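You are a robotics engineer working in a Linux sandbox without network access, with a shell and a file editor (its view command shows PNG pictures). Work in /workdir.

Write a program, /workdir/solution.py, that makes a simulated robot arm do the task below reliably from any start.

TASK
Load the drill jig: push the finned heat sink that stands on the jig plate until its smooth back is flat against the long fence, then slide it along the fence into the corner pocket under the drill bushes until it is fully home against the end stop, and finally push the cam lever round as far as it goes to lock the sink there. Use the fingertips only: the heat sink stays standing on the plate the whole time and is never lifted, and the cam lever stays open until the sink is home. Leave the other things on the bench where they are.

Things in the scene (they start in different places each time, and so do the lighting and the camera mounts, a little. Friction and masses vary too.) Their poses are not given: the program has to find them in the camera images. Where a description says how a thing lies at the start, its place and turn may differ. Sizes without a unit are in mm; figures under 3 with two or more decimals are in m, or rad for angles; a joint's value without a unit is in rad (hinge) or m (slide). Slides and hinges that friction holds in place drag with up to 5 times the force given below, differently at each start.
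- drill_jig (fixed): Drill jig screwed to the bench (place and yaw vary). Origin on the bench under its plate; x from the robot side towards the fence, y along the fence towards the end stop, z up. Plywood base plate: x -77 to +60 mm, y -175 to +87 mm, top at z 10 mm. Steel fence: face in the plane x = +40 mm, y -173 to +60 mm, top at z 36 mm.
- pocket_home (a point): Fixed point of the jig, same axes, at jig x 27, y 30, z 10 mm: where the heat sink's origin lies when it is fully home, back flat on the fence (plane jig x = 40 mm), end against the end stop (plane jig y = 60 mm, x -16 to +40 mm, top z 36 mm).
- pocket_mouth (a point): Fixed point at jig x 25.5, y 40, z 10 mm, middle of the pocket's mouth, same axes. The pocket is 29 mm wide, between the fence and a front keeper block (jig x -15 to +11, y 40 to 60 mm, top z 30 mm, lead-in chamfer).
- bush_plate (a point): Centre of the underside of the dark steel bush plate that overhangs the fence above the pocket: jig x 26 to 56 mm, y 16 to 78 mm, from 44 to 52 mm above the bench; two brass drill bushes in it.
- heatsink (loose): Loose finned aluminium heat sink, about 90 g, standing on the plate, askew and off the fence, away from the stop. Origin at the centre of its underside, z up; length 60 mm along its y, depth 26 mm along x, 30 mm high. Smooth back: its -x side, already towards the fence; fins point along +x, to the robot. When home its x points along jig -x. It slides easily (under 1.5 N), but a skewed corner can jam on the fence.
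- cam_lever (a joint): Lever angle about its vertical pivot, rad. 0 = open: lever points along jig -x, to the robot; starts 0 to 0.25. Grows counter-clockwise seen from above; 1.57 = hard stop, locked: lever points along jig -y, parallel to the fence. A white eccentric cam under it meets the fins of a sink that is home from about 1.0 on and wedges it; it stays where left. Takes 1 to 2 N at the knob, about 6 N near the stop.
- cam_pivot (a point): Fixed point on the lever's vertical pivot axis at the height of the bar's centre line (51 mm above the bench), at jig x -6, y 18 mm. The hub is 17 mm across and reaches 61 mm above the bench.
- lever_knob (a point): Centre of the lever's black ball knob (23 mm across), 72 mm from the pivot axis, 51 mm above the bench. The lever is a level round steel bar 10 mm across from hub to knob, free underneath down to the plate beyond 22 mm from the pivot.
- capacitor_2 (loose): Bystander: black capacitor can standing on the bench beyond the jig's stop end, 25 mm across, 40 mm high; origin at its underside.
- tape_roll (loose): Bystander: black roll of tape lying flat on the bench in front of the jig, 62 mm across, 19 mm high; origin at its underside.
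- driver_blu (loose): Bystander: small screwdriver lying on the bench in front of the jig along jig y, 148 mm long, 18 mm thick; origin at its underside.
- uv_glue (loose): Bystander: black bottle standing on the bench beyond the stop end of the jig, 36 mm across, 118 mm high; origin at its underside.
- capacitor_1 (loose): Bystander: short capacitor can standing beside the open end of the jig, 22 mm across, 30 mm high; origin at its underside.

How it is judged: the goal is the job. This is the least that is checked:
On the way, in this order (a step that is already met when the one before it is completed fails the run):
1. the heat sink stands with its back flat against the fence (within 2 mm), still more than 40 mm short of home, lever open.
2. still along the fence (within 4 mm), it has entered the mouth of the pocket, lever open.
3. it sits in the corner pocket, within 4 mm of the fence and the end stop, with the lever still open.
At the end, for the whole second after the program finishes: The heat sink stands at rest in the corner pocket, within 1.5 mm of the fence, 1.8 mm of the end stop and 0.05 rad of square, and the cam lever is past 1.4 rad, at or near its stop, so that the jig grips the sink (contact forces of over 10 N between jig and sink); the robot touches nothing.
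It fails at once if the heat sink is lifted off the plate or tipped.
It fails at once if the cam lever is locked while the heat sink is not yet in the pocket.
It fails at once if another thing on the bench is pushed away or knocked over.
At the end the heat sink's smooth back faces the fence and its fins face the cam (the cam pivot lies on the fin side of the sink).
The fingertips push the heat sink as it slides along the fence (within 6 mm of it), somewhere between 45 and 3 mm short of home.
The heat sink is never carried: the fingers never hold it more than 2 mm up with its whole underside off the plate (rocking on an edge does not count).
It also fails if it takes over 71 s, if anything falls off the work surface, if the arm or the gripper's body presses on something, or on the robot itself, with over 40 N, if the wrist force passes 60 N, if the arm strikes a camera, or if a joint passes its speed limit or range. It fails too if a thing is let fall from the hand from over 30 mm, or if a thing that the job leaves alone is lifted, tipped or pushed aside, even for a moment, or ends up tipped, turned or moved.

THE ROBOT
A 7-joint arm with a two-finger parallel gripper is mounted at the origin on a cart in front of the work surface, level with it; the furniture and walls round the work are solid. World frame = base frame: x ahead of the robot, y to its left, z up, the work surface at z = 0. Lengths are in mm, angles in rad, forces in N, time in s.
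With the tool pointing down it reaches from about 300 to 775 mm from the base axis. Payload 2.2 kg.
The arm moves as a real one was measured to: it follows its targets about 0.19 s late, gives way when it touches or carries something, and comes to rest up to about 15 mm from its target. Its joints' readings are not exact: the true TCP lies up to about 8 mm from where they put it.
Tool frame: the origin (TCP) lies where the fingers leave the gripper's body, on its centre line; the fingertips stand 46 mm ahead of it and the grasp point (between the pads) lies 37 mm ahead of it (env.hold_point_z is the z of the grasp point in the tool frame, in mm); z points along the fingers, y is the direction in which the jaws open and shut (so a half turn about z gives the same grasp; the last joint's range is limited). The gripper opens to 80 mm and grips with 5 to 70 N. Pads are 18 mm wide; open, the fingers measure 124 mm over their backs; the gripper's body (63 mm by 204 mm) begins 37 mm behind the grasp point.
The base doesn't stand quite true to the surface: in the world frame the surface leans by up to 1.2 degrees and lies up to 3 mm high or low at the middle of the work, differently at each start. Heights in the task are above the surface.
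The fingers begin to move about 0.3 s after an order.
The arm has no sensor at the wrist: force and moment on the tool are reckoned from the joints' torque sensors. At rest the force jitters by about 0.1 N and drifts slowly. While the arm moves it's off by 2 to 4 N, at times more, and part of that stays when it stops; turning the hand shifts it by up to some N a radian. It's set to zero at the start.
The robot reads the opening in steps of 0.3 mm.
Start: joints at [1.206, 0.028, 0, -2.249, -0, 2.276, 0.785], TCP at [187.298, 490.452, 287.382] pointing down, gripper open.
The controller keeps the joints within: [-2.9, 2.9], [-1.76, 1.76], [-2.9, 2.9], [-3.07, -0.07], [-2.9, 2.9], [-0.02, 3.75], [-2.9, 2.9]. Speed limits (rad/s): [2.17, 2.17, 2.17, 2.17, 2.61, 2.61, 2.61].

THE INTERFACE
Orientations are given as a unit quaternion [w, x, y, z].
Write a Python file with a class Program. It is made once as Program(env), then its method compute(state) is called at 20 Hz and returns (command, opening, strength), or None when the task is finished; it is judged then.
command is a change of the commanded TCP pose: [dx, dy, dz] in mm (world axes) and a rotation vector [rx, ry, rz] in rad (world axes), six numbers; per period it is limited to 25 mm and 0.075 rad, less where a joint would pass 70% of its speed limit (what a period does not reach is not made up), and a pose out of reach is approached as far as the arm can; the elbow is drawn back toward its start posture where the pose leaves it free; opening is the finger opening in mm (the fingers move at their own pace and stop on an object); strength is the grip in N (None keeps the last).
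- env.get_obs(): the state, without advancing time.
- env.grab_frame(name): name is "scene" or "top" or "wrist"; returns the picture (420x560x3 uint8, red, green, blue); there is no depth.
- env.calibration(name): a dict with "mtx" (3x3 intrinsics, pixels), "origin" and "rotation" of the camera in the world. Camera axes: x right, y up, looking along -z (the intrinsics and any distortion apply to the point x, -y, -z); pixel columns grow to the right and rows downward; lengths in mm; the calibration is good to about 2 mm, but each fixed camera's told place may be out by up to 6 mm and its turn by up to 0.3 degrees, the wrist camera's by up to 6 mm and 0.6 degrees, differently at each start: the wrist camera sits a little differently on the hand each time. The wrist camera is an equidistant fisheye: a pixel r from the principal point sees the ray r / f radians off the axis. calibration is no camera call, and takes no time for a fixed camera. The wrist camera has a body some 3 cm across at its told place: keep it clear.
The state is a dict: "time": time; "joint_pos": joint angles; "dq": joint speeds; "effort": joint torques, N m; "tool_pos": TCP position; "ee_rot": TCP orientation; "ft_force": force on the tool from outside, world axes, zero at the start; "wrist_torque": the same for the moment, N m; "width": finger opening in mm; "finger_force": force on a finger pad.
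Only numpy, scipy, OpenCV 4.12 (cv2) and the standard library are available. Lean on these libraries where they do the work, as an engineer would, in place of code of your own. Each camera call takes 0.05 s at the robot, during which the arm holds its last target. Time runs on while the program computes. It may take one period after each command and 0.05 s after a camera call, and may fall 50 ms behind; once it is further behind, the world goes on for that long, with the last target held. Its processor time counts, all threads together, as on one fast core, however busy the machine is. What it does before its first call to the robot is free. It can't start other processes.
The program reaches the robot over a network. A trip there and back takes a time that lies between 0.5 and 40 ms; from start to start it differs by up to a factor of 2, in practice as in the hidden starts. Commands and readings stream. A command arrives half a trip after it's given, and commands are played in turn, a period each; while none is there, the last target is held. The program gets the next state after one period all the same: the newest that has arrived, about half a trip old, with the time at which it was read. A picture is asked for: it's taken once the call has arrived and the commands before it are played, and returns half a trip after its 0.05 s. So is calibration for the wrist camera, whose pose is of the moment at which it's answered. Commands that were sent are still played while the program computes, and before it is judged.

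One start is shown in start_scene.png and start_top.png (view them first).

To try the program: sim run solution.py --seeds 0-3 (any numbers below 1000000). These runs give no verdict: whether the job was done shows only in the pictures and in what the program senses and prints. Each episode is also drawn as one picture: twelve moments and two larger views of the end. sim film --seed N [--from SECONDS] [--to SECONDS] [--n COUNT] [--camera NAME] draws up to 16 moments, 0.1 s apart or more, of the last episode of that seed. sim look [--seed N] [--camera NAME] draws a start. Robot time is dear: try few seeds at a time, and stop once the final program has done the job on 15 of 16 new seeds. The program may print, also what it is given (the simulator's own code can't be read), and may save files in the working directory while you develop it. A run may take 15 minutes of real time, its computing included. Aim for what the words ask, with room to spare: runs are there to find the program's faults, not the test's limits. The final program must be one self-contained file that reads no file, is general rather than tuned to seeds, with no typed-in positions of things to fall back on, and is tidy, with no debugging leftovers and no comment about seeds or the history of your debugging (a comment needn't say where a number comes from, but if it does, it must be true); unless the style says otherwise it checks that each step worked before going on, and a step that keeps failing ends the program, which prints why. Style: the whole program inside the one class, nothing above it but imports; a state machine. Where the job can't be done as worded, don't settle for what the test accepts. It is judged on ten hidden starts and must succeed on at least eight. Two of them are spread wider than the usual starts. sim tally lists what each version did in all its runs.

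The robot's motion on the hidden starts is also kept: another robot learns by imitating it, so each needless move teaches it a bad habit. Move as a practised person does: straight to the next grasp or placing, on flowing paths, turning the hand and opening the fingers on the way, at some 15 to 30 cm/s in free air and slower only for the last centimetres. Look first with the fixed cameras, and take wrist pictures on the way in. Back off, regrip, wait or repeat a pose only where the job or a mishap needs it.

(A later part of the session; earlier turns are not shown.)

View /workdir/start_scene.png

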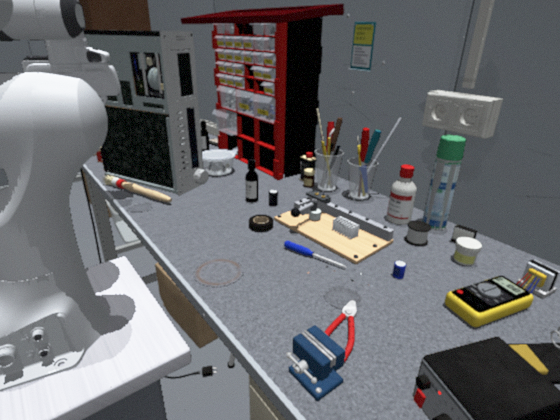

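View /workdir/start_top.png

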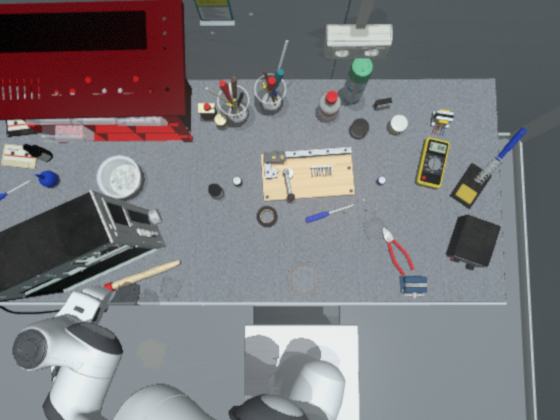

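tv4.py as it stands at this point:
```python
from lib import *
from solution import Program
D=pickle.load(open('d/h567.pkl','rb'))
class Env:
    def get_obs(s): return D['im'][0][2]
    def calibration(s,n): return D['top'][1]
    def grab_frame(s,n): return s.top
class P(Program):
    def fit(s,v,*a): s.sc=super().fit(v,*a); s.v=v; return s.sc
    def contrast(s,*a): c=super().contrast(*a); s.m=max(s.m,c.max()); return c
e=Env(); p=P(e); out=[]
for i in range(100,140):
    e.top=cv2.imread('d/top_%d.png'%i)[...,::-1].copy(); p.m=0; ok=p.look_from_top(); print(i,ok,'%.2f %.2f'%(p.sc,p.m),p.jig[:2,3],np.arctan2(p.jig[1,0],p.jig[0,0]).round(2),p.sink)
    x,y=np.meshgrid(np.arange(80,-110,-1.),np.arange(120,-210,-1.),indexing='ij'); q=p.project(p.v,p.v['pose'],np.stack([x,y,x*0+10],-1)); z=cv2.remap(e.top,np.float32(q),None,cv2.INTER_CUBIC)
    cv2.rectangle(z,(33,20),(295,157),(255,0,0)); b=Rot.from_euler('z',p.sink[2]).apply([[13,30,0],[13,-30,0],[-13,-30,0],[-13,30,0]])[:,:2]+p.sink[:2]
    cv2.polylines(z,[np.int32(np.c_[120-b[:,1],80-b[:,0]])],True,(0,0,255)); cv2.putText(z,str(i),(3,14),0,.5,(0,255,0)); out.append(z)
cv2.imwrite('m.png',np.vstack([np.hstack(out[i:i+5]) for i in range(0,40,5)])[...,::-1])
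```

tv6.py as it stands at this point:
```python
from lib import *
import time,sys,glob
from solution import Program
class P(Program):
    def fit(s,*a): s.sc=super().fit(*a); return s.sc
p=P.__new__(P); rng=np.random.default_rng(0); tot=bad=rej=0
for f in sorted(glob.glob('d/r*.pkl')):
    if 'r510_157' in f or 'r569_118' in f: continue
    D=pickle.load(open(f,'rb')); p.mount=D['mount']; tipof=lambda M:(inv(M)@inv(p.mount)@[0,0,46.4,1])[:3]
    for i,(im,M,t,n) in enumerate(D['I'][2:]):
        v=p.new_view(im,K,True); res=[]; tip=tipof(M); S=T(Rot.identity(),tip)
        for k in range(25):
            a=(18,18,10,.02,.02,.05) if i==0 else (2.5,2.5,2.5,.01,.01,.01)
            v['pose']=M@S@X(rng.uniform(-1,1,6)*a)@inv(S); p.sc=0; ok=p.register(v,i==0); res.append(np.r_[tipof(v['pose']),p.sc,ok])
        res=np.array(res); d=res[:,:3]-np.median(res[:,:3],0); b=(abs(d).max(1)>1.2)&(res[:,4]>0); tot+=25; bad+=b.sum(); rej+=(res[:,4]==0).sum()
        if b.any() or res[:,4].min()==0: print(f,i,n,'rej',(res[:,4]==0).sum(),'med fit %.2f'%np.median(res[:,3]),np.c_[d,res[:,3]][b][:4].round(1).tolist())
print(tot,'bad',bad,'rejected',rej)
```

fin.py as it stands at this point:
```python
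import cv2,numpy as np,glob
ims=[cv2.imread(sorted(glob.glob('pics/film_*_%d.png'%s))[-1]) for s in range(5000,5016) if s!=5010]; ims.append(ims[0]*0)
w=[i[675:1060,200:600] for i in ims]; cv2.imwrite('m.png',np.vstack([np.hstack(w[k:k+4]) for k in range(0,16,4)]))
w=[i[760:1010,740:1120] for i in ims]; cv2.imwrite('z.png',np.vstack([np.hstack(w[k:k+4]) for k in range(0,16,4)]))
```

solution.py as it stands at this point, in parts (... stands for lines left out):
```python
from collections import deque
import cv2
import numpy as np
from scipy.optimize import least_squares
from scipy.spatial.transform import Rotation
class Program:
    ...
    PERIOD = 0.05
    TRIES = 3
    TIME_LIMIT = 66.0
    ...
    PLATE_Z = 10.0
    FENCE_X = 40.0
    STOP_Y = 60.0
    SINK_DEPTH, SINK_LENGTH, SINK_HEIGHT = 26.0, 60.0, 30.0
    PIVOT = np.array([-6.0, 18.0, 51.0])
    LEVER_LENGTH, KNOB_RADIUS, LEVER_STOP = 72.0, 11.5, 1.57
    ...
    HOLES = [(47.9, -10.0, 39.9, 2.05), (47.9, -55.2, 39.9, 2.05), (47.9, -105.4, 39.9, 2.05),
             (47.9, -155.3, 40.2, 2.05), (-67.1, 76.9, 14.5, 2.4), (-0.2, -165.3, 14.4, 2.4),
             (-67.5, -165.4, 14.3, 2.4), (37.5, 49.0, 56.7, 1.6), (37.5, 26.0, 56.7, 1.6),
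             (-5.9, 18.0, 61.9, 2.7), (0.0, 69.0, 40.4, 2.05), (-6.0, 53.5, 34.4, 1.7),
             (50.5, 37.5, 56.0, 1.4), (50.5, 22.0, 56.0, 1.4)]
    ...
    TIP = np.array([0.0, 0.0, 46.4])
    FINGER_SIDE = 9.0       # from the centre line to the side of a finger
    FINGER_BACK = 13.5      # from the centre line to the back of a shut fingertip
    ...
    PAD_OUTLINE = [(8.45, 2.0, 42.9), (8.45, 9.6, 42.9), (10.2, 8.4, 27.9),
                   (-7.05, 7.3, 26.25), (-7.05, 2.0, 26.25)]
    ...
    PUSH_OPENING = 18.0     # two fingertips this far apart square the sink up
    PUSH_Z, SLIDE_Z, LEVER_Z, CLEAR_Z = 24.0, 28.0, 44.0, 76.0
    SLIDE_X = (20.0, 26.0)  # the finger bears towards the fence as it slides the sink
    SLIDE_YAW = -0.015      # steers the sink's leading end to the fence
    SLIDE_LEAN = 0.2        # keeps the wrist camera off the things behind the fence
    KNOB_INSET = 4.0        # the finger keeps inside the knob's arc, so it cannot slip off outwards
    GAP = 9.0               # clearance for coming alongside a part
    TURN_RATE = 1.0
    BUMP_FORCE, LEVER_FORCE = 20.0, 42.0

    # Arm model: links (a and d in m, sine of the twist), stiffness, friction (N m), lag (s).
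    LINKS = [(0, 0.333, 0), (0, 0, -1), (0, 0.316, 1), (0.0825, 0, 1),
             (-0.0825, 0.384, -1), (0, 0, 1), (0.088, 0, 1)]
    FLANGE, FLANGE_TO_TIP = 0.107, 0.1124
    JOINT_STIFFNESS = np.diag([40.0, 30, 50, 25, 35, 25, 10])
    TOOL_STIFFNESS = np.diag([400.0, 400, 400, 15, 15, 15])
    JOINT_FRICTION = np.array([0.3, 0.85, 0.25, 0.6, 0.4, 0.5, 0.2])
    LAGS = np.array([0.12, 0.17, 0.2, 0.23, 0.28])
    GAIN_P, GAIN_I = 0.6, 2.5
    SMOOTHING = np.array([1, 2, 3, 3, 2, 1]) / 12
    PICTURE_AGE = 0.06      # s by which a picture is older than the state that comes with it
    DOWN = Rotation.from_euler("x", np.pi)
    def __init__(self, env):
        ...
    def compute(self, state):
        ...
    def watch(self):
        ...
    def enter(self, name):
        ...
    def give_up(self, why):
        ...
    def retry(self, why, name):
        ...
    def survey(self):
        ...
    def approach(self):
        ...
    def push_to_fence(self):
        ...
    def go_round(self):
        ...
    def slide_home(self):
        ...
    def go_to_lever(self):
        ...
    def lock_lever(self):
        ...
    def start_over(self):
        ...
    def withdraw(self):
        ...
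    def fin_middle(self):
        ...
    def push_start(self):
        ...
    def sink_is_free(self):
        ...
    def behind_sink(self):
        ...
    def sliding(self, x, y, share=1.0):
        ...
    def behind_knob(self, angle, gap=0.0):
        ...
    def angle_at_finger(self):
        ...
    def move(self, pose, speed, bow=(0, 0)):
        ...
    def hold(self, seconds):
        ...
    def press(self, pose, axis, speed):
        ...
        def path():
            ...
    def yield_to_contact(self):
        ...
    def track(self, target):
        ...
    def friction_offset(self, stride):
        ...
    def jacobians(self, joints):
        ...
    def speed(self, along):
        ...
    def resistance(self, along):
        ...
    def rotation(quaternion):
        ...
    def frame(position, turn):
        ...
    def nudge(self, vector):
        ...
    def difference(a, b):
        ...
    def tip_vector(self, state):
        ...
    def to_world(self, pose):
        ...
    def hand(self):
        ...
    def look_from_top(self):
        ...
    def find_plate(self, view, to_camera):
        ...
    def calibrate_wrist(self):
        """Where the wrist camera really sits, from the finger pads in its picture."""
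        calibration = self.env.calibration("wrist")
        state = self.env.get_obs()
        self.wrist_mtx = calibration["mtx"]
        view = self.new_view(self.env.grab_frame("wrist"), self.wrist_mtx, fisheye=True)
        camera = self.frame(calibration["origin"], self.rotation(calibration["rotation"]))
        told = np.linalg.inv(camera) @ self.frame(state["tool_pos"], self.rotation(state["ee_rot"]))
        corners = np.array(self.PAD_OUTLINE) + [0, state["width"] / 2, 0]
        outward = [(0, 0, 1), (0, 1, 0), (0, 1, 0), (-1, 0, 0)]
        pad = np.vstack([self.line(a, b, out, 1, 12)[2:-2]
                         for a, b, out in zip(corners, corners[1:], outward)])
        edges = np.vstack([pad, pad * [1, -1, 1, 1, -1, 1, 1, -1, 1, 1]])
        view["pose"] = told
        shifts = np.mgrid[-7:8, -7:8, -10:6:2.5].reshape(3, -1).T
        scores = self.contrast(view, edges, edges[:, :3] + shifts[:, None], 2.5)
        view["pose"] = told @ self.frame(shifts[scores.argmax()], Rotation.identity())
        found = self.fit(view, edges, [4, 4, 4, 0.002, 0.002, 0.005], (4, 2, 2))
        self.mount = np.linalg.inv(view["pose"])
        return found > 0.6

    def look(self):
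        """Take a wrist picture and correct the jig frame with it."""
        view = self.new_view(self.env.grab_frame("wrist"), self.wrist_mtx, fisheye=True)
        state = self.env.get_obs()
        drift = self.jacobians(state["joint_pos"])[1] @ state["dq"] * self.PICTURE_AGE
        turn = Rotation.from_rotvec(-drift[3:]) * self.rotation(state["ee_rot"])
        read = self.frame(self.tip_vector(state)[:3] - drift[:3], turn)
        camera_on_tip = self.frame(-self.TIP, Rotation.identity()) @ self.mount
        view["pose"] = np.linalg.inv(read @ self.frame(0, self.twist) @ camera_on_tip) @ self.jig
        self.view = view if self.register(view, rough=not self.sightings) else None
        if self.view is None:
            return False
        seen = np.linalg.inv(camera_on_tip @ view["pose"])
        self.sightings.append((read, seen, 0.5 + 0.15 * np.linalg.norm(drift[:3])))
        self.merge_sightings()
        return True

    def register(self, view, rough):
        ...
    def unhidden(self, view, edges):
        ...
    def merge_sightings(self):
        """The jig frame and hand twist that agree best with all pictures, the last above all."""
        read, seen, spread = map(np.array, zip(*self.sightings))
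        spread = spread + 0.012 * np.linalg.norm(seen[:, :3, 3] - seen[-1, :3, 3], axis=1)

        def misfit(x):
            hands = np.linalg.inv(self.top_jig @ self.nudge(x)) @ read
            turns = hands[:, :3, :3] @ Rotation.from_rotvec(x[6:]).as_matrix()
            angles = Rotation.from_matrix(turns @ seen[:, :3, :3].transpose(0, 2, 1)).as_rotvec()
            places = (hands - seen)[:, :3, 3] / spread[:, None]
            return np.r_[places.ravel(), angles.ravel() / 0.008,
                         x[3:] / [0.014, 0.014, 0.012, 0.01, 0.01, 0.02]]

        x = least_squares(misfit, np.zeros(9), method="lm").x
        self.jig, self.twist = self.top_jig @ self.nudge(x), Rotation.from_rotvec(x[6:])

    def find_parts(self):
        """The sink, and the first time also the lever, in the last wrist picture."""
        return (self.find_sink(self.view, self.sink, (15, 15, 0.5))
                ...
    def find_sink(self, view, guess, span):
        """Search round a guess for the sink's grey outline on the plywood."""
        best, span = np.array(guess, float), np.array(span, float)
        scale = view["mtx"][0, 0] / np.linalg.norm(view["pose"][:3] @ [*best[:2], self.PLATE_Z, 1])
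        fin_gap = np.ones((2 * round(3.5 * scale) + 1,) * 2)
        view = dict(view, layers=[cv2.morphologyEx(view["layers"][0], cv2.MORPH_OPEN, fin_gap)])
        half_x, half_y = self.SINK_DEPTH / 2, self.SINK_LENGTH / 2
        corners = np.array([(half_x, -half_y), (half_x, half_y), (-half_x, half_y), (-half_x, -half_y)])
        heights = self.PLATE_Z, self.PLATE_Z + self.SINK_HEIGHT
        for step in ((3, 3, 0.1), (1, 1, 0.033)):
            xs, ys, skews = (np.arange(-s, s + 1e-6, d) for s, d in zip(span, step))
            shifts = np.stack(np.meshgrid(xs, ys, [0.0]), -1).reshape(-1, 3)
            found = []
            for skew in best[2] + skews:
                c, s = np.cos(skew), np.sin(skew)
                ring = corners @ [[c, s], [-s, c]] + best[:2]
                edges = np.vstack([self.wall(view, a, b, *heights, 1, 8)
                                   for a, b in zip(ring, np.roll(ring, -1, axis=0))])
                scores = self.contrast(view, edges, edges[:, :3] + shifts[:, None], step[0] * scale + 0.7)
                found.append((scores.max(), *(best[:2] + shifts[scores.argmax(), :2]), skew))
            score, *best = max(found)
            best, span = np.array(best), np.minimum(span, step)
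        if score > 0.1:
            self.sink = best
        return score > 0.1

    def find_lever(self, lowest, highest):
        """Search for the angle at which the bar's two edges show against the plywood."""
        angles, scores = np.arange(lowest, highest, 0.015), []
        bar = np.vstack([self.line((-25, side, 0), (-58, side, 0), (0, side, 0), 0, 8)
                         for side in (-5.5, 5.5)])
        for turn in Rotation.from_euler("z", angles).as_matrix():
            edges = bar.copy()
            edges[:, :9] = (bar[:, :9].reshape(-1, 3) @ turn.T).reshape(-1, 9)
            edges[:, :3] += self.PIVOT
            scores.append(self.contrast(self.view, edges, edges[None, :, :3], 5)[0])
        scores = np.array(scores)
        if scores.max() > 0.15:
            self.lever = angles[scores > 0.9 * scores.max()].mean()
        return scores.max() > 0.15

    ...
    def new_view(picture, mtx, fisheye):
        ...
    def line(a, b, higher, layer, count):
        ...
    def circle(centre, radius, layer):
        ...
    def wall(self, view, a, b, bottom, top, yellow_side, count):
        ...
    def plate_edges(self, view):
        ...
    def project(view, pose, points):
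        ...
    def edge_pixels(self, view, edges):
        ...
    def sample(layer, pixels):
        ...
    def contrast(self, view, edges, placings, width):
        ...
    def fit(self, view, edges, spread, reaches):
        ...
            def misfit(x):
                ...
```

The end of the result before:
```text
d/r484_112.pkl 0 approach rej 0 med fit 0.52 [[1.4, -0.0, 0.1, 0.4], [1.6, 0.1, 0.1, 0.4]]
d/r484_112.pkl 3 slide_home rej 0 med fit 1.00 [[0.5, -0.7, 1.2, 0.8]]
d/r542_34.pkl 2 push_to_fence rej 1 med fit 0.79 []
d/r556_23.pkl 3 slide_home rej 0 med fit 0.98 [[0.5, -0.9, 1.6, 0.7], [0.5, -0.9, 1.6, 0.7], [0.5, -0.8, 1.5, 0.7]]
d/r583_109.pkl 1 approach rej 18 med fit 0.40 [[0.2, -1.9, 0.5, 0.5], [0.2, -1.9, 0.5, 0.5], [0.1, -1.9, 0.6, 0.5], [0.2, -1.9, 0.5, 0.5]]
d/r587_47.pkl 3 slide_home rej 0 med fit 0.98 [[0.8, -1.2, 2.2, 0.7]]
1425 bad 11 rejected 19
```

```bash
cd /workdir; sim film --seed 5001 --from 3.9 --to 8.4 --n 16 --camera wrist; python3 -c "
import cv2,numpy as np,glob,os
a=cv2.imread('y.png'); b=cv2.imread(max(glob.glob('pics/part_*_5001.png'),key=os.path.getmtime))
cv2.imwrite('x.png',cv2.resize(np.vstack([a[:225],b[:225],a[225:450],b[225:450]]),None,fx=1.6,fy=1.6,interpolation=cv2.INTER_CUBIC))"
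```

View /workdir/x.png

View /workdir/pics/film_30_5001.png

```text
picture: /workdir/pics/part_3_5001.png
```

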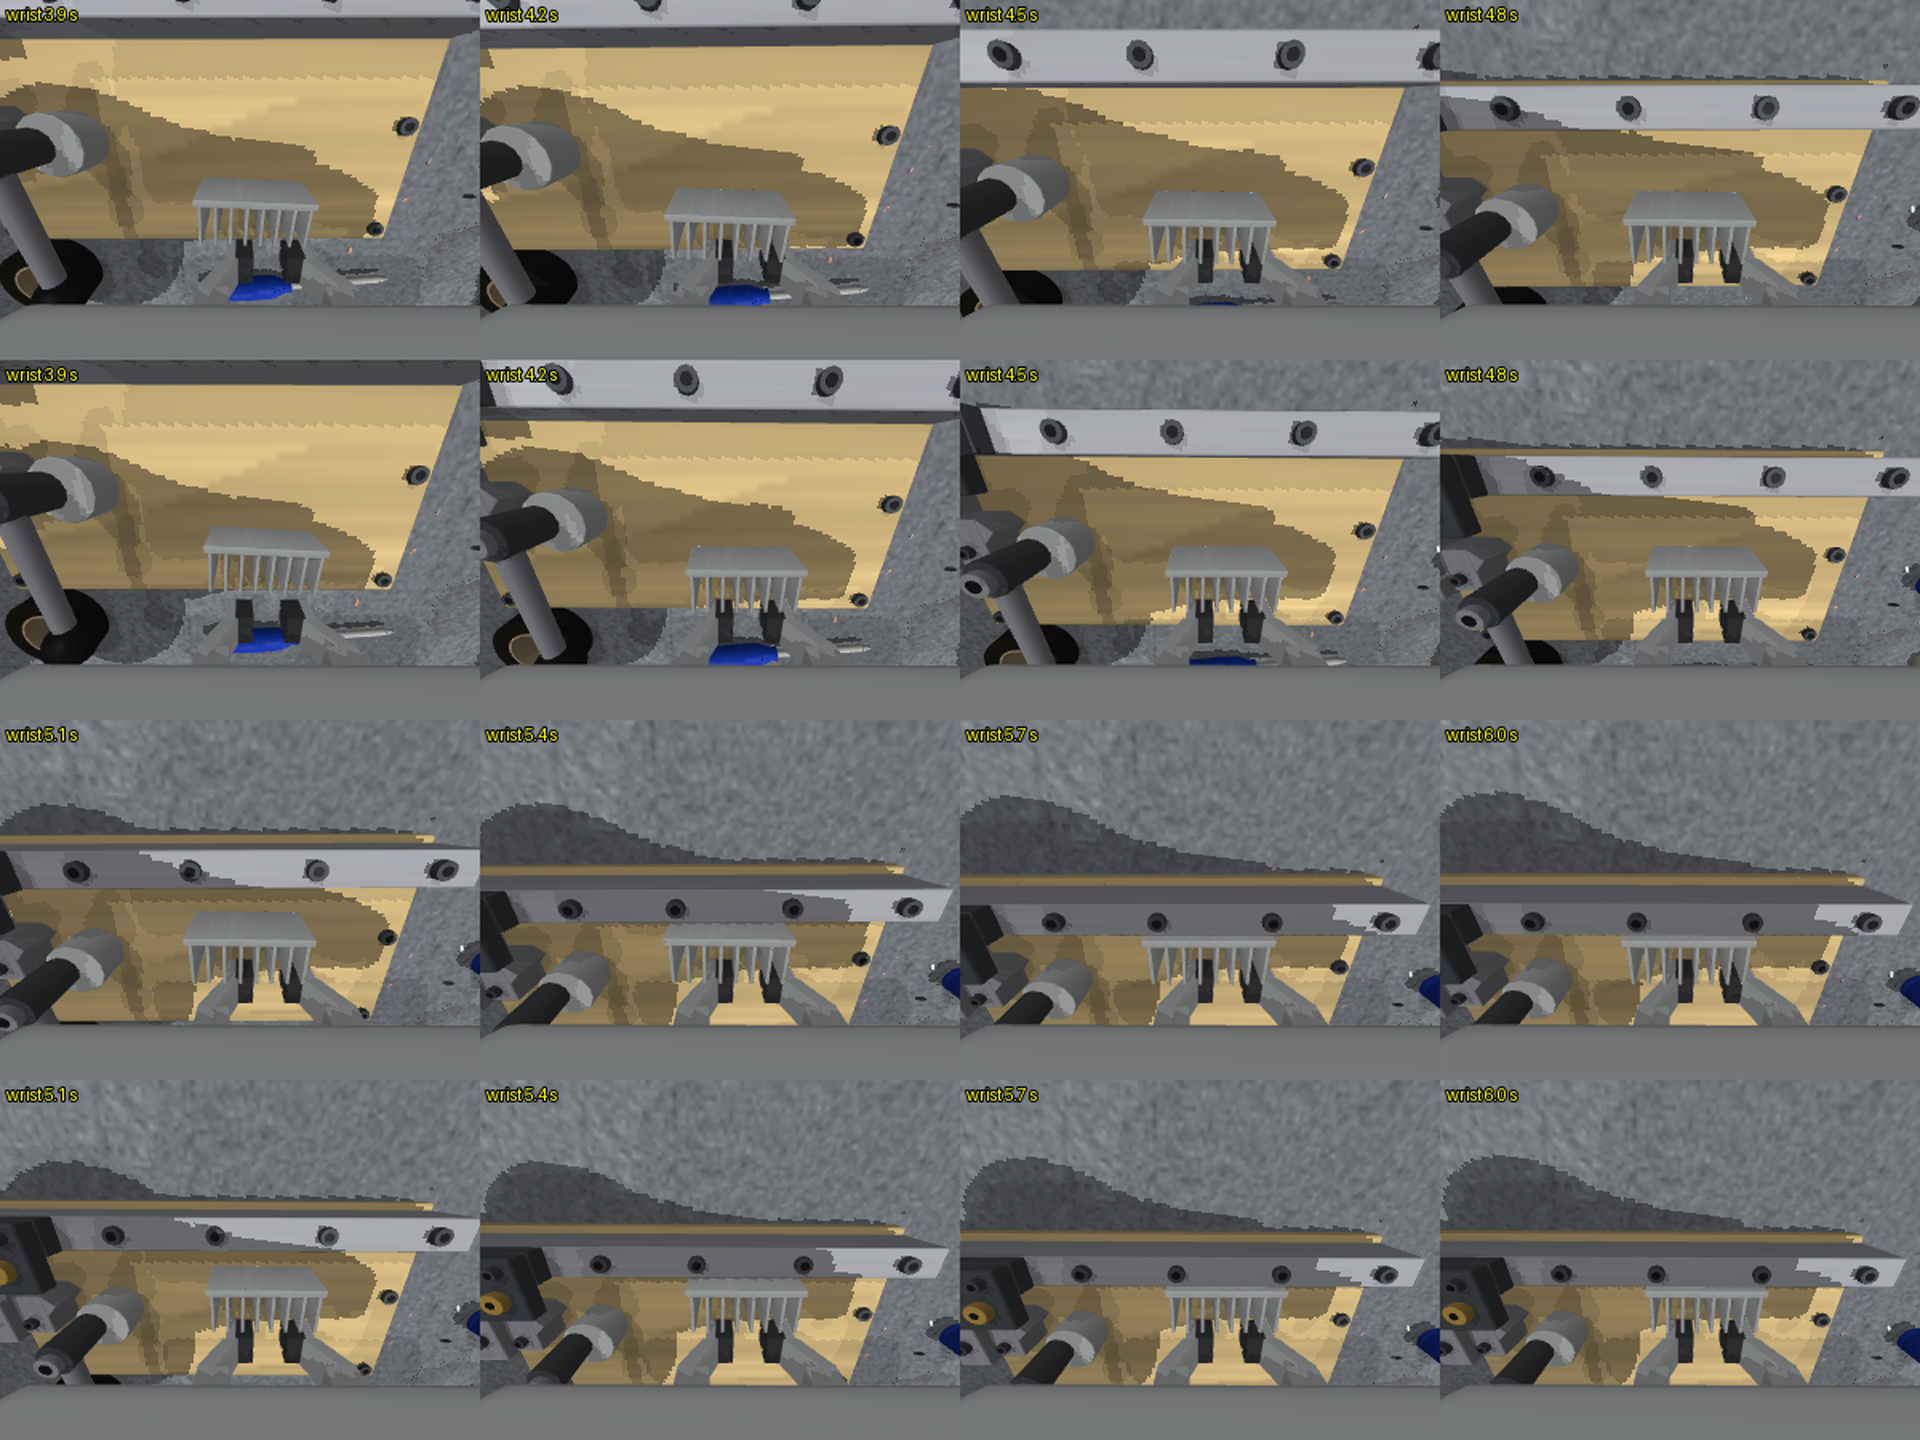

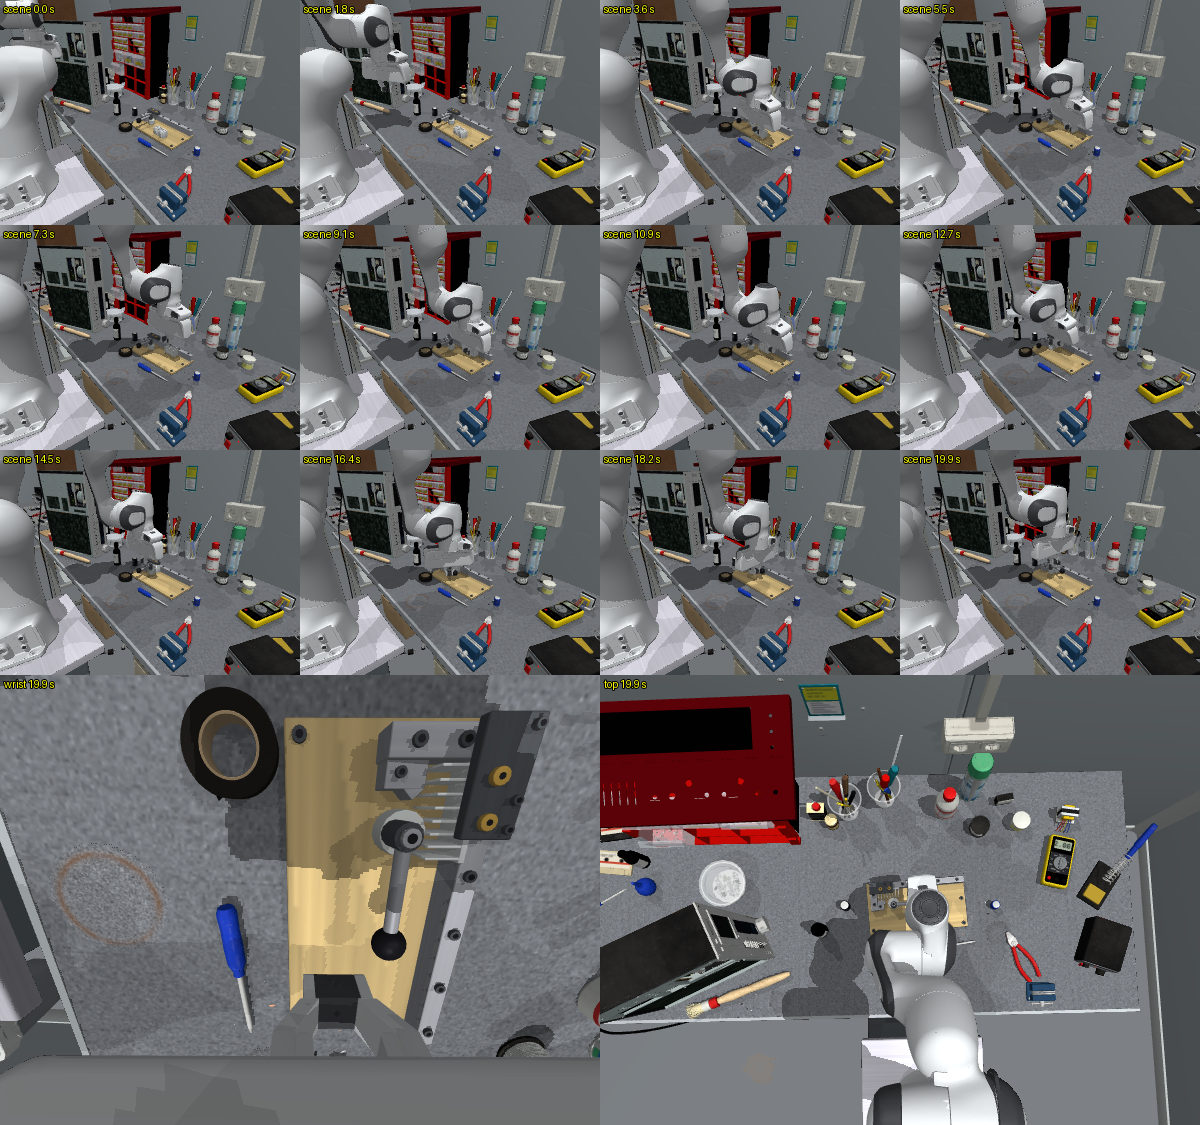

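```bash
cd /workdir; cp solution.py v8.py; cat > ed7.py <<'E'
exec(open('edlib.py').read())
rep('''        view = self.new_view(self.env.grab_frame("wrist"), self.wrist_mtx, fisheye=True)
        state = self.env.get_obs()
        drift''','''        picture, state = self.env.grab_frame("wrist"), self.env.get_obs()
        view = self.new_view(picture, self.wrist_mtx, fisheye=True)
        drift''')
rep("view if self.register(view, rough=not self.sightings) else None","view if self.register(view, first=not self.sightings) else None")
method('register','''
    def register(self, view, first):
        """Line the jig's outline and screw holes up with a wrist picture."""
        guess = view["pose"]
        if not first and self.fit_holes(view) > 0.6:
            return True
        view["pose"] = guess
        outline = self.fit(view, self.unhidden(view, self.plate_edges(view)),
                           [12, 12, 8, 0.005, 0.005, 0.03] if first else [8, 8, 8, 1e-4, 1e-4, 1e-4],
                           (40, 20, 8, 4))
        # From far off the outline is proof enough, and motion blurs the holes.
        return self.fit_holes(view) > (0.15 if first and outline > 0.6 else 0.6)

    def fit_holes(self, view):
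        """Search a few mm round view["pose"] and refine it; returns the share of edges matched."""
        plate = self.unhidden(view, self.plate_edges(view))
        holes = self.unhidden(view, np.vstack([self.circle(h[:3], h[3], 1) for h in self.HOLES]))
        if len(plate) < 10 or len(holes) < 15:
            return 0.0
        shifts = np.mgrid[-4.8:5:1.2, -4.8:5:1.2, -6:7:2].reshape(3, -1).T
        width = 500 / np.linalg.norm(view["pose"][:3] @ [*holes[:, :3].mean(axis=0), 1])
        scores = sum(self.contrast(view, edges, edges[:, :3] + shifts[:, None], width)
                     for edges in (plate[::2], holes))
        view["pose"] = view["pose"] @ self.frame(shifts[scores.argmax()], Rotation.identity())
        return self.fit(view, np.vstack([plate, holes]), [3, 3, 3, 0.01, 0.01, 0.01], (5, 3, 2))
''')
rep('''        x = least_squares(misfit, np.zeros(9), method="lm").x''','''        start = np.r_[(np.linalg.inv(self.top_jig) @ read[-1] @ np.linalg.inv(seen[-1]))[:3, 3], np.zeros(6)]
        x = least_squares(misfit, start, loss="soft_l1", x_scale=[1] * 3 + [0.01] * 6, ftol=1e-4).x''')
rep('''        if score > 0.1:
            self.sink = best
        return score > 0.1
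''','''        plywood = np.dstack(np.mgrid[-60:20:8, -150:-20:8, self.PLATE_Z:self.PLATE_Z + 1][..., 0])
        needed = 0.2 * np.median(self.sample(view["layers"][0], self.project(view, view["pose"], plywood)))
        if score > needed:
            self.sink = best
        return score > needed
''')
open('solution.py','w').write(s)
E
python3 ed7.py
for s in $(seq 140 218); do cp "$(sim look --seed $s --camera top | cut -d' ' -f2)" d/top_$s.png; done; cp d/top_5010.png d/top_219.png
cat > tv7.py <<'E'
exec(open('tv4.py').read().split('for i in range(100')[0])
R=[]
for i in range(100,220):
    e.top=cv2.imread('d/top_%d.png'%i)[...,::-1].copy(); p.m=0; ok=p.look_from_top(); v=p.v
    lvl=np.median(p.sample(v['layers'][0],p.project(v,v['pose'],np.dstack(np.mgrid[-60:20:8,-150:-20:8,10:11][...,0]))))
    x,y=np.meshgrid(np.arange(80,-110,-1.),np.arange(120,-210,-1.),indexing='ij'); q=p.project(v,v['pose'],np.stack([x,y,x*0+10],-1)); z=cv2.remap(e.top,np.float32(q),None,cv2.INTER_CUBIC)
    cv2.rectangle(z,(33,20),(295,157),(255,0,0)); b=Rot.from_euler('z',p.sink[2]).apply([[13,30,0],[13,-30,0],[-13,-30,0],[-13,30,0]])[:,:2]+p.sink[:2]
    cv2.polylines(z,[np.int32(np.c_[120-b[:,1],80-b[:,0]])],True,(0,0,255)); cv2.putText(z,'%d %s %.2f/%.2f'%(i,ok,p.m,lvl),(3,14),0,.5,(0,255,0)); R.append((p.m,ok,p.sc,lvl,z,*p.sink))
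print('ok',sum(r[1] for r in R),len(R),'minfit',min(r[2] for r in R),'min ratio',min(r[0]/r[3] for r in R)); S=np.array([r[5:] for r in R]); print(S.min(0),S.max(0))
out=[r[4] for r in sorted(R,key=lambda r:r[0])[:25]]
cv2.imwrite('m.png',np.vstack([np.hstack(out[i:i+5]) for i in range(0,25,5)])[...,::-1])
E
python3 tv7.py
sed -i 's/def fit(s,\*a): s.sc=super().fit(\*a)/def fit(s,*a): s.sc=super().fit(*a)/' tv6.py; OMP_NUM_THREADS=1 python3 tv6.py; sed 's/(2.5,2.5,2.5,/(9,9,9,/; s/range(25)/range(10)/; s/tot+=25/tot+=10/' tv6.py > tv6b.py;  OMP_NUM_THREADS=1 python3 tv6b.py | cut -c1-200
```

View /workdir/m.png

```text
ok 120 120 minfit 0.574468085106383 min ratio 0.4673345
[ -53.   -134.     -0.67] [  0.   -53.     0.73]
d/r484_112.pkl 0 approach rej 0 med fit 0.52 [[1.5, 0.1, 0.1, 0.4], [1.4, -0.1, 0.1, 0.4], [1.3, 0.0, 0.1, 0.4], [1.6, 0.0, 0.2, 0.4]]
d/r484_112.pkl 3 slide_home rej 0 med fit 1.00 [[0.5, -0.7, 1.2, 0.8]]
d/r556_23.pkl 3 slide_home rej 0 med fit 0.98 [[0.5, -0.9, 1.6, 0.7], [0.5, -0.9, 1.6, 0.7], [0.5, -0.8, 1.5, 0.7]]
d/r583_109.pkl 1 approach rej 25 med fit 0.40 []
d/r587_47.pkl 3 slide_home rej 0 med fit 0.98 [[0.8, -1.2, 2.2, 0.7]]
1425 bad 9 rejected 25
d/r484_112.pkl 0 approach rej 0 med fit 0.54 [[1.5, 0.0, 0.1, 0.4], [1.4, -0.1, 0.2, 0.4]]
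d/r484_112.pkl 3 slide_home rej 1 med fit 0.99 [[0.9, -1.3, 2.4, 0.7], [-0.7, 0.9, -1.8, 0.6], [0.9, -1.3, 2.4, 0.7]]
d/r484_112.pkl 4 lock_lever rej 3 med fit 0.84 []
d/r506_46.pkl 1 approach rej 0 med fit 0.97 [[0.2, -2.6, 2.0, 0.6], [-2.9, -4.2, -5.4, 0.6]]
d/r506_46.pkl 3 slide_home rej 1 med fit 1.00 []
d/r542_34.pkl 1 approach rej 0 med fit 0.87 [[-3.8, -2.2, -5.3, 0.7]]
d/r542_34.pkl 3 slide_home rej 2 med fit 0.89 []
d/r542_34.pkl 4 lock_lever rej 1 med fit 0.75 []
d/r556_23.pkl 3 slide_home rej 2 med fit 0.79 [[-0.5, 0.2, -1.7, 0.9], [0.4, -1.4, 1.3, 0.7], [0.4, -1.4, 1.2, 0.7], [-0.4, -0.0, -1.2, 0.9]]
d/r556_23.pkl 4 lock_lever rej 1 med fit 0.77 []
d/r572_108.pkl 3 slide_home rej 1 med fit 0.94 [[0.9, -1.3, 2.4, 0.7]]
d/r572_108.pkl 4 lock_lever rej 4 med fit 0.69 []
d/r574_51.pkl 1 approach rej 0 med fit 0.94 [[0.1, -2.4, 2.1, 0.6], [0.1, -2.4, 2.1, 0.7]]
d/r574_51.pkl 3 slide_home rej 0 med fit 0.85 [[0.4, -0.7, 1.3, 0.7], [0.8, -1.1, 2.1, 0.7]]
d/r574_51.pkl 4 lock_lever rej 3 med fit 0.91 []
d/r583_109.pkl 1 approach rej 10 med fit 0.47 []
d/r583_109.pkl 3 slide_home rej 2 med fit 0.91 [[1.0, -1.4, 2.6, 0.7]]
d/r583_109.pkl 4 slide_home rej 2 med fit 0.95 [[0.5, -0.8, 1.4, 0.6], [0.5, -0.8, 1.5, 0.7]]
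d/r583_109.pkl 5 lock_lever rej 1 med fit 0.82 []
d/r587_47.pkl 3 slide_home rej 2 med fit 0.91 [[0.7, -1.4, 2.5, 0.7]]
d/r587_47.pkl 4 lock_lever rej 1 med fit 0.89 []
d/r594_97.pkl 6 slide_home rej 1 med fit 0.96 []
d/r594_97.pkl 8 lock_lever rej 4 med fit 0.73 []
d/r594_97.pkl 9 lock_lever rej 2 med fit 0.94 []
d/r596_66.pkl 3 slide_home rej 2 med fit 0.87 [[0.8, -1.4, 2.5, 0.7], [1.0, -1.4, 2.5, 0.6]]
d/r596_66.pkl 4 slide_home rej 1 med fit 0.96 [[0.5, -1.0, 1.7, 0.7], [0.7, -1.2, 2.1, 0.7]]
d/r596_66.pkl 5 lock_lever rej 1 med fit 0.80 []
570 bad 29 rejected 48
```

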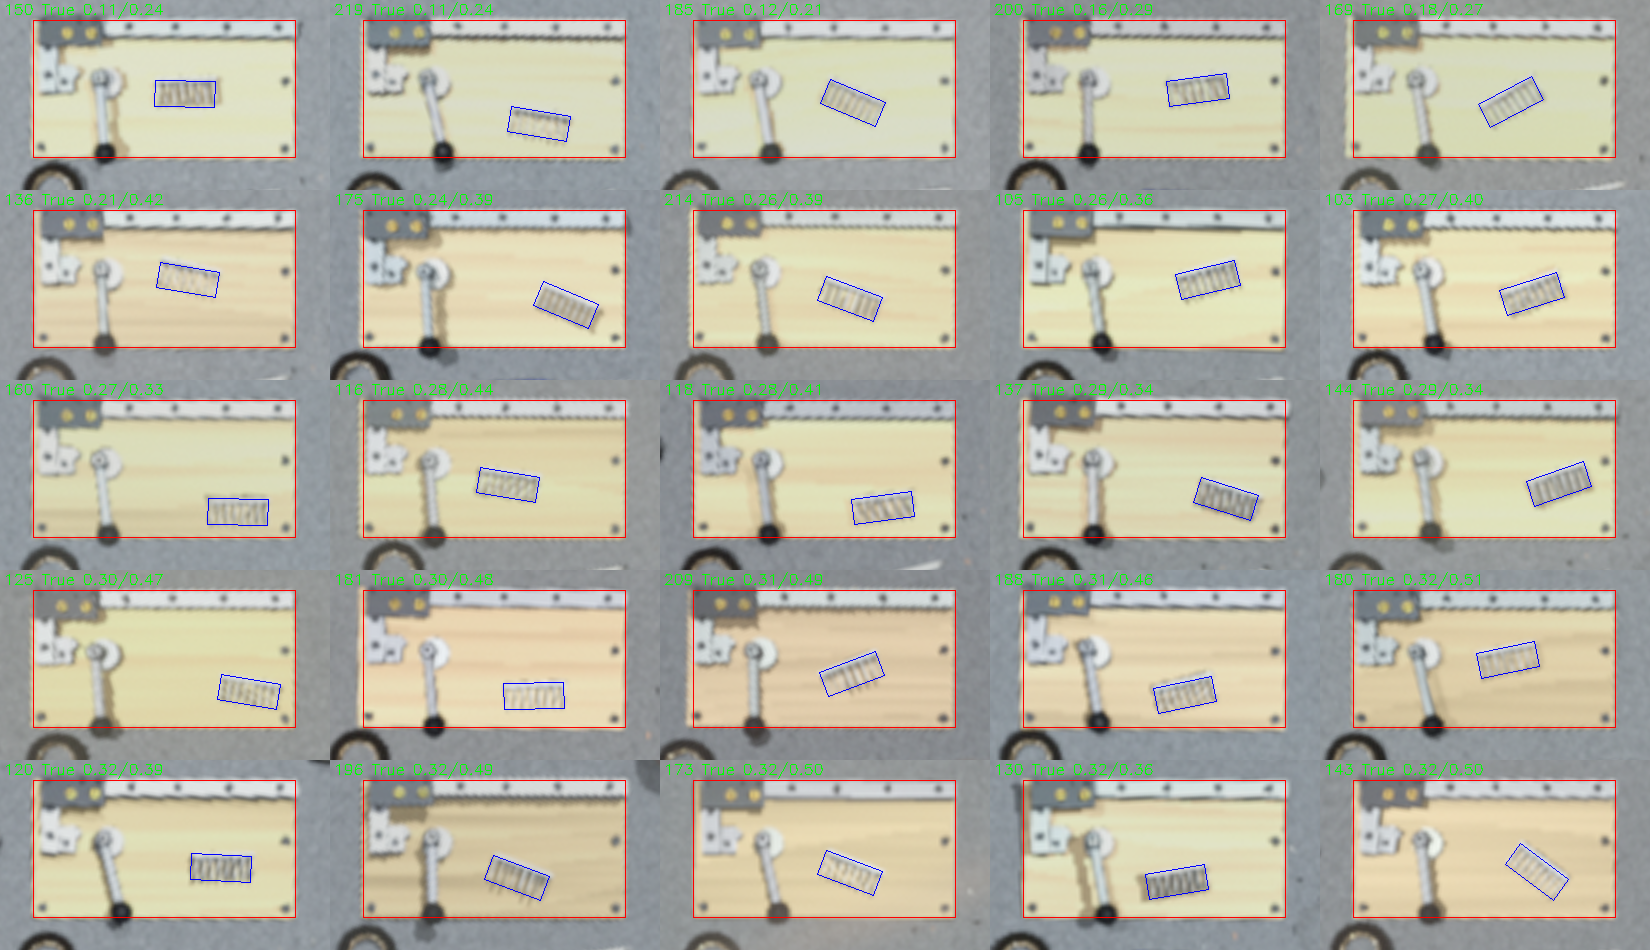

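```bash
cd /workdir; cat > ed8.py <<'E'
exec(open('edlib.py').read())
rep('''        needed = 0.2 * np.median(self.sample(view["layers"][0], self.project(view, view["pose"], plywood)))
''','''        colour = np.median(self.sample(view["layers"][0], self.project(view, view["pose"], plywood)))
        needed = max(0.2 * colour, 0.03)
''')
s=s.replace("scores.max() > 0.15","scores.max() > 0.08")
open('solution.py','w').write(s)
E
python3 ed8.py; cat > extra.txt <<'E'
    PICTURE_AGE=property(lambda s: 0.06 if s.sightings else 0.005)
E
(cat solution.py; sed '/#EXTRA/r extra.txt' tail.py) > dev.py; sim run dev.py --seeds 5010 | cut -c1-170; awk 'length>110{print FNR": "$0}' solution.py
```

```text
seed 5010: ran (17.21 s)
  peaks (forces smoothed over 0.04 s; joint_speed as a share of its limit): {'wrist_N': 15.84, 'joint_speed': 0.42}
  printed:
    0.18 -> approach [-545.7   312.48  237.95    1.55   -0.01] sink [-44.   -89.    -0.17] lever None F [-0.  -0.   0.2]
    2.73 look approach seen [-107.2  -58.6  135.4] sp 0.7 fit 0.95 jig [604.3   5.3  -2.4] [ -0.7   0.  -19.6] tw [ 0.3 -0.   0.5]
       lever seen True 0.20999999999999966 finger 0.7708944715387177
    3.35 look approach seen [-77.3 -96.1  61.6] sp 1.7 fit 0.71 jig [602.3   9.2   1.3] [ -0.6   0.1 -19.6] tw [ 0.4 -0.1  0.7]
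    3.72 -> push_to_fence [-80.4  -91.41  33.45  -0.    -0.  ] sink [-45.   -92.    -0.14] lever 0.21 F [-6.5 -2.6 -0.2]
    5.82 look push_to_fence seen [  4.4 -91.6  20. ] sp 0.5 fit 0.75 jig [599.3  11.4   4.6] [ -0.6   0.  -19.5] tw [ 0.4 -0.1  0.7]
    5.82 -> go_round [  4.26 -91.5   20.09   0.    -0.01] sink [ 26.26 -87.25   0.  ] lever 0.21 F [-12.2  -0.2   1.2]
    7.03 -> slide_home [   0.52 -142.35   28.59   -0.01    0.13] sink [ 26.26 -87.25   0.  ] lever 0.21 F [-6.5 -2.5 -1.3]
    10.48 look slide_home seen [ 26.2 -13.4  27.2] sp 0.5 fit 0.98 jig [599.8  12.5   5. ] [ -0.5  -0.1 -19.2] tw [ 0.5 -0.1  0.5]
    10.79 -> go_to_lever [ 26.76 -14.96  27.25  -0.02   0.2 ] sink [26.26 30.34  0.  ] lever 0.21 F [-5.5 -1.7 -1.5]
    12.24 -> lock_lever [-76.17  36.45  71.61   0.2    0.  ] sink [26.26 30.34  0.  ] lever 0.21 F [-4.2 -1.  -1.5]
    14.84 look lock_lever seen [-31.5 -55.8  43.2] sp 0.5 fit 0.90 jig [600.3  12.5   4.9] [ -0.9  -0.3 -19.4] tw [0.3 0.2 0.7]
       lever seen True 1.5799999999999996 finger 1.5633525584557306
    The sink is home and the lever is locked at 1.58 rad.
    15.10 -> withdraw [-32.39 -55.75  43.06   1.66   0.01] sink [26.26 30.34  0.  ] lever 1.58 F [0.3 1.  0.9]
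    15.90 -> done [-43.1  -51.09 103.09   1.56   0.  ] sink [26.26 30.34  0.  ] lever 1.58 F [ 0.6 -0.9  0.3]
    saved r595_11
seed 5010 drawn, picture: /workdir/pics/film_32_5010.png
1 run
```

```bash
cd /workdir; sed -i 's/BUMP_FORCE, LEVER_FORCE = 20.0/BUMP_FORCE, LEVER_FORCE = 23.0/' solution.py; sim run solution.py --seeds 7000-7015 > d/final2.txt; grep -v 'printed\|drawn' d/final2.txt | sed 's/peaks.*{/ {/' | paste -s | sed 's/seed /\nseed /g' | tr -s ' \t' ' '; sed -i 's/range(5000,5016) if s!=5010\]; ims.append(ims\[0\]\*0)/range(7000,7016)]/' fin.py; python3 fin.py; sim tally | tail -2
```

View /workdir/m.png

```text

seed 7000: ran (17.52 s, 0.46 s of it while the program computed) {'wrist_N': 17.2, 'joint_speed': 0.4} The sink is home and the lever is locked at 1.58 rad. 
seed 7001: ran (17.76 s, 0.45 s of it while the program computed) {'wrist_N': 13.91, 'joint_speed': 0.42} The sink is home and the lever is locked at 1.59 rad. 
seed 7002: ran (16.57 s, 0.4 s of it while the program computed) {'wrist_N': 16.4, 'joint_speed': 0.43} The sink is home and the lever is locked at 1.58 rad. 
seed 7003: ran (16.67 s, 0.05 s of it while the program computed) {'wrist_N': 17.36, 'joint_speed': 0.43} The sink is home and the lever is locked at 1.59 rad. 
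seed 7004: ran (16.31 s, 0.53 s of it while the program computed) {'wrist_N': 16.33, 'joint_speed': 0.43} The sink is home and the lever is locked at 1.59 rad. 
seed 7005: ran (17.46 s, 0.23 s of it while the program computed) {'wrist_N': 17.02, 'joint_speed': 0.42} The sink is home and the lever is locked at 1.59 rad. 
seed 7006: ran (17.5 s, 0.41 s of it while the program computed) {'wrist_N': 15.0, 'joint_speed': 0.42} The sink is home and the lever is locked at 1.59 rad. 
seed 7007: ran (16.65 s, 0.13 s of it while the program computed) {'wrist_N': 17.76, 'joint_speed': 0.44} The sink is home and the lever is locked at 1.58 rad. 
seed 7008: ran (16.87 s, 0.06 s of it while the program computed) {'wrist_N': 16.96, 'joint_speed': 0.41} The sink is home and the lever is locked at 1.58 rad. 
seed 7009: ran (17.52 s, 0.15 s of it while the program computed) {'wrist_N': 14.06, 'joint_speed': 0.42} The sink is home and the lever is locked at 1.58 rad. 
seed 7010: ran (17.3 s, 0.19 s of it while the program computed) {'wrist_N': 14.2, 'joint_speed': 0.41} The sink is home and the lever is locked at 1.58 rad. 
seed 7011: ran (16.47 s, 0.37 s of it while the program computed) {'wrist_N': 15.19, 'joint_speed': 0.42} The sink is home and the lever is locked at 1.58 rad. 
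seed 7012: ran (18.07 s, 0.11 s of it while the program computed) {'wrist_N': 16.93, 'joint_speed': 0.41} The sink is home and the lever is locked at 1.58 rad. 
seed 7013: ran (17.51 s, 0.05 s of it while the program computed) {'wrist_N': 15.04, 'joint_speed': 0.42} The sink is home and the lever is locked at 1.59 rad. 
seed 7014: ran (17.11 s) {'wrist_N': 16.13, 'joint_speed': 0.43} The sink is home and the lever is locked at 1.59 rad. 
seed 7015: ran (16.56 s, 0.45 s of it while the program computed) {'wrist_N': 17.29, 'joint_speed': 0.4} The sink is home and the lever is locked at 1.58 rad. 16 run
version 10, dev.py: 1 runs, on seeds 5010; peak wrist force 16 N, highest fall 0 mm, largest shift of a thing to be left alone 0 mm
version 11, solution.py as it stands: 16 runs, on seeds 7000-7015; peak wrist force 18 N, highest fall 0 mm, largest shift of a thing to be left alone 0 mm
```

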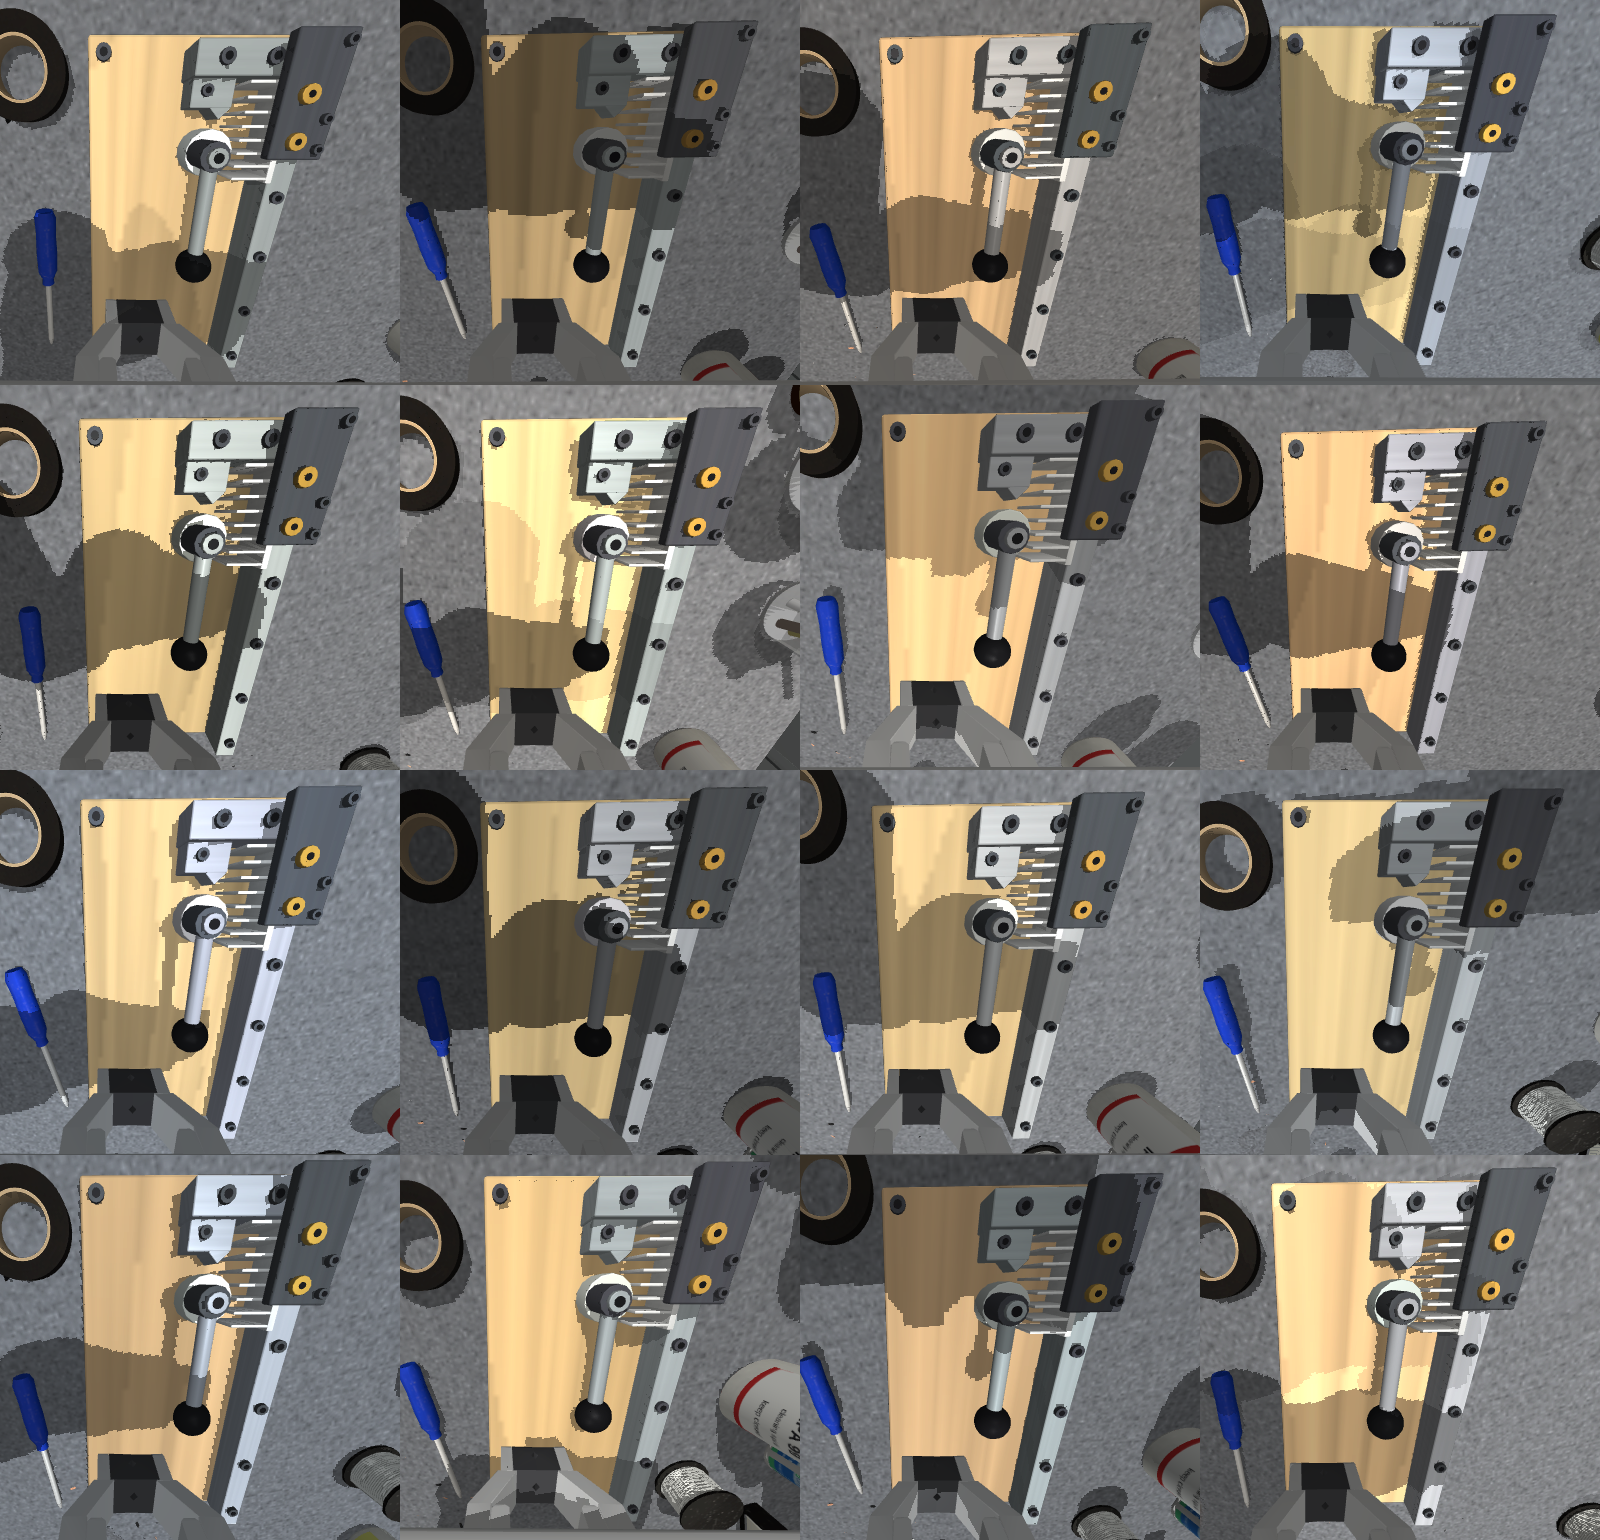

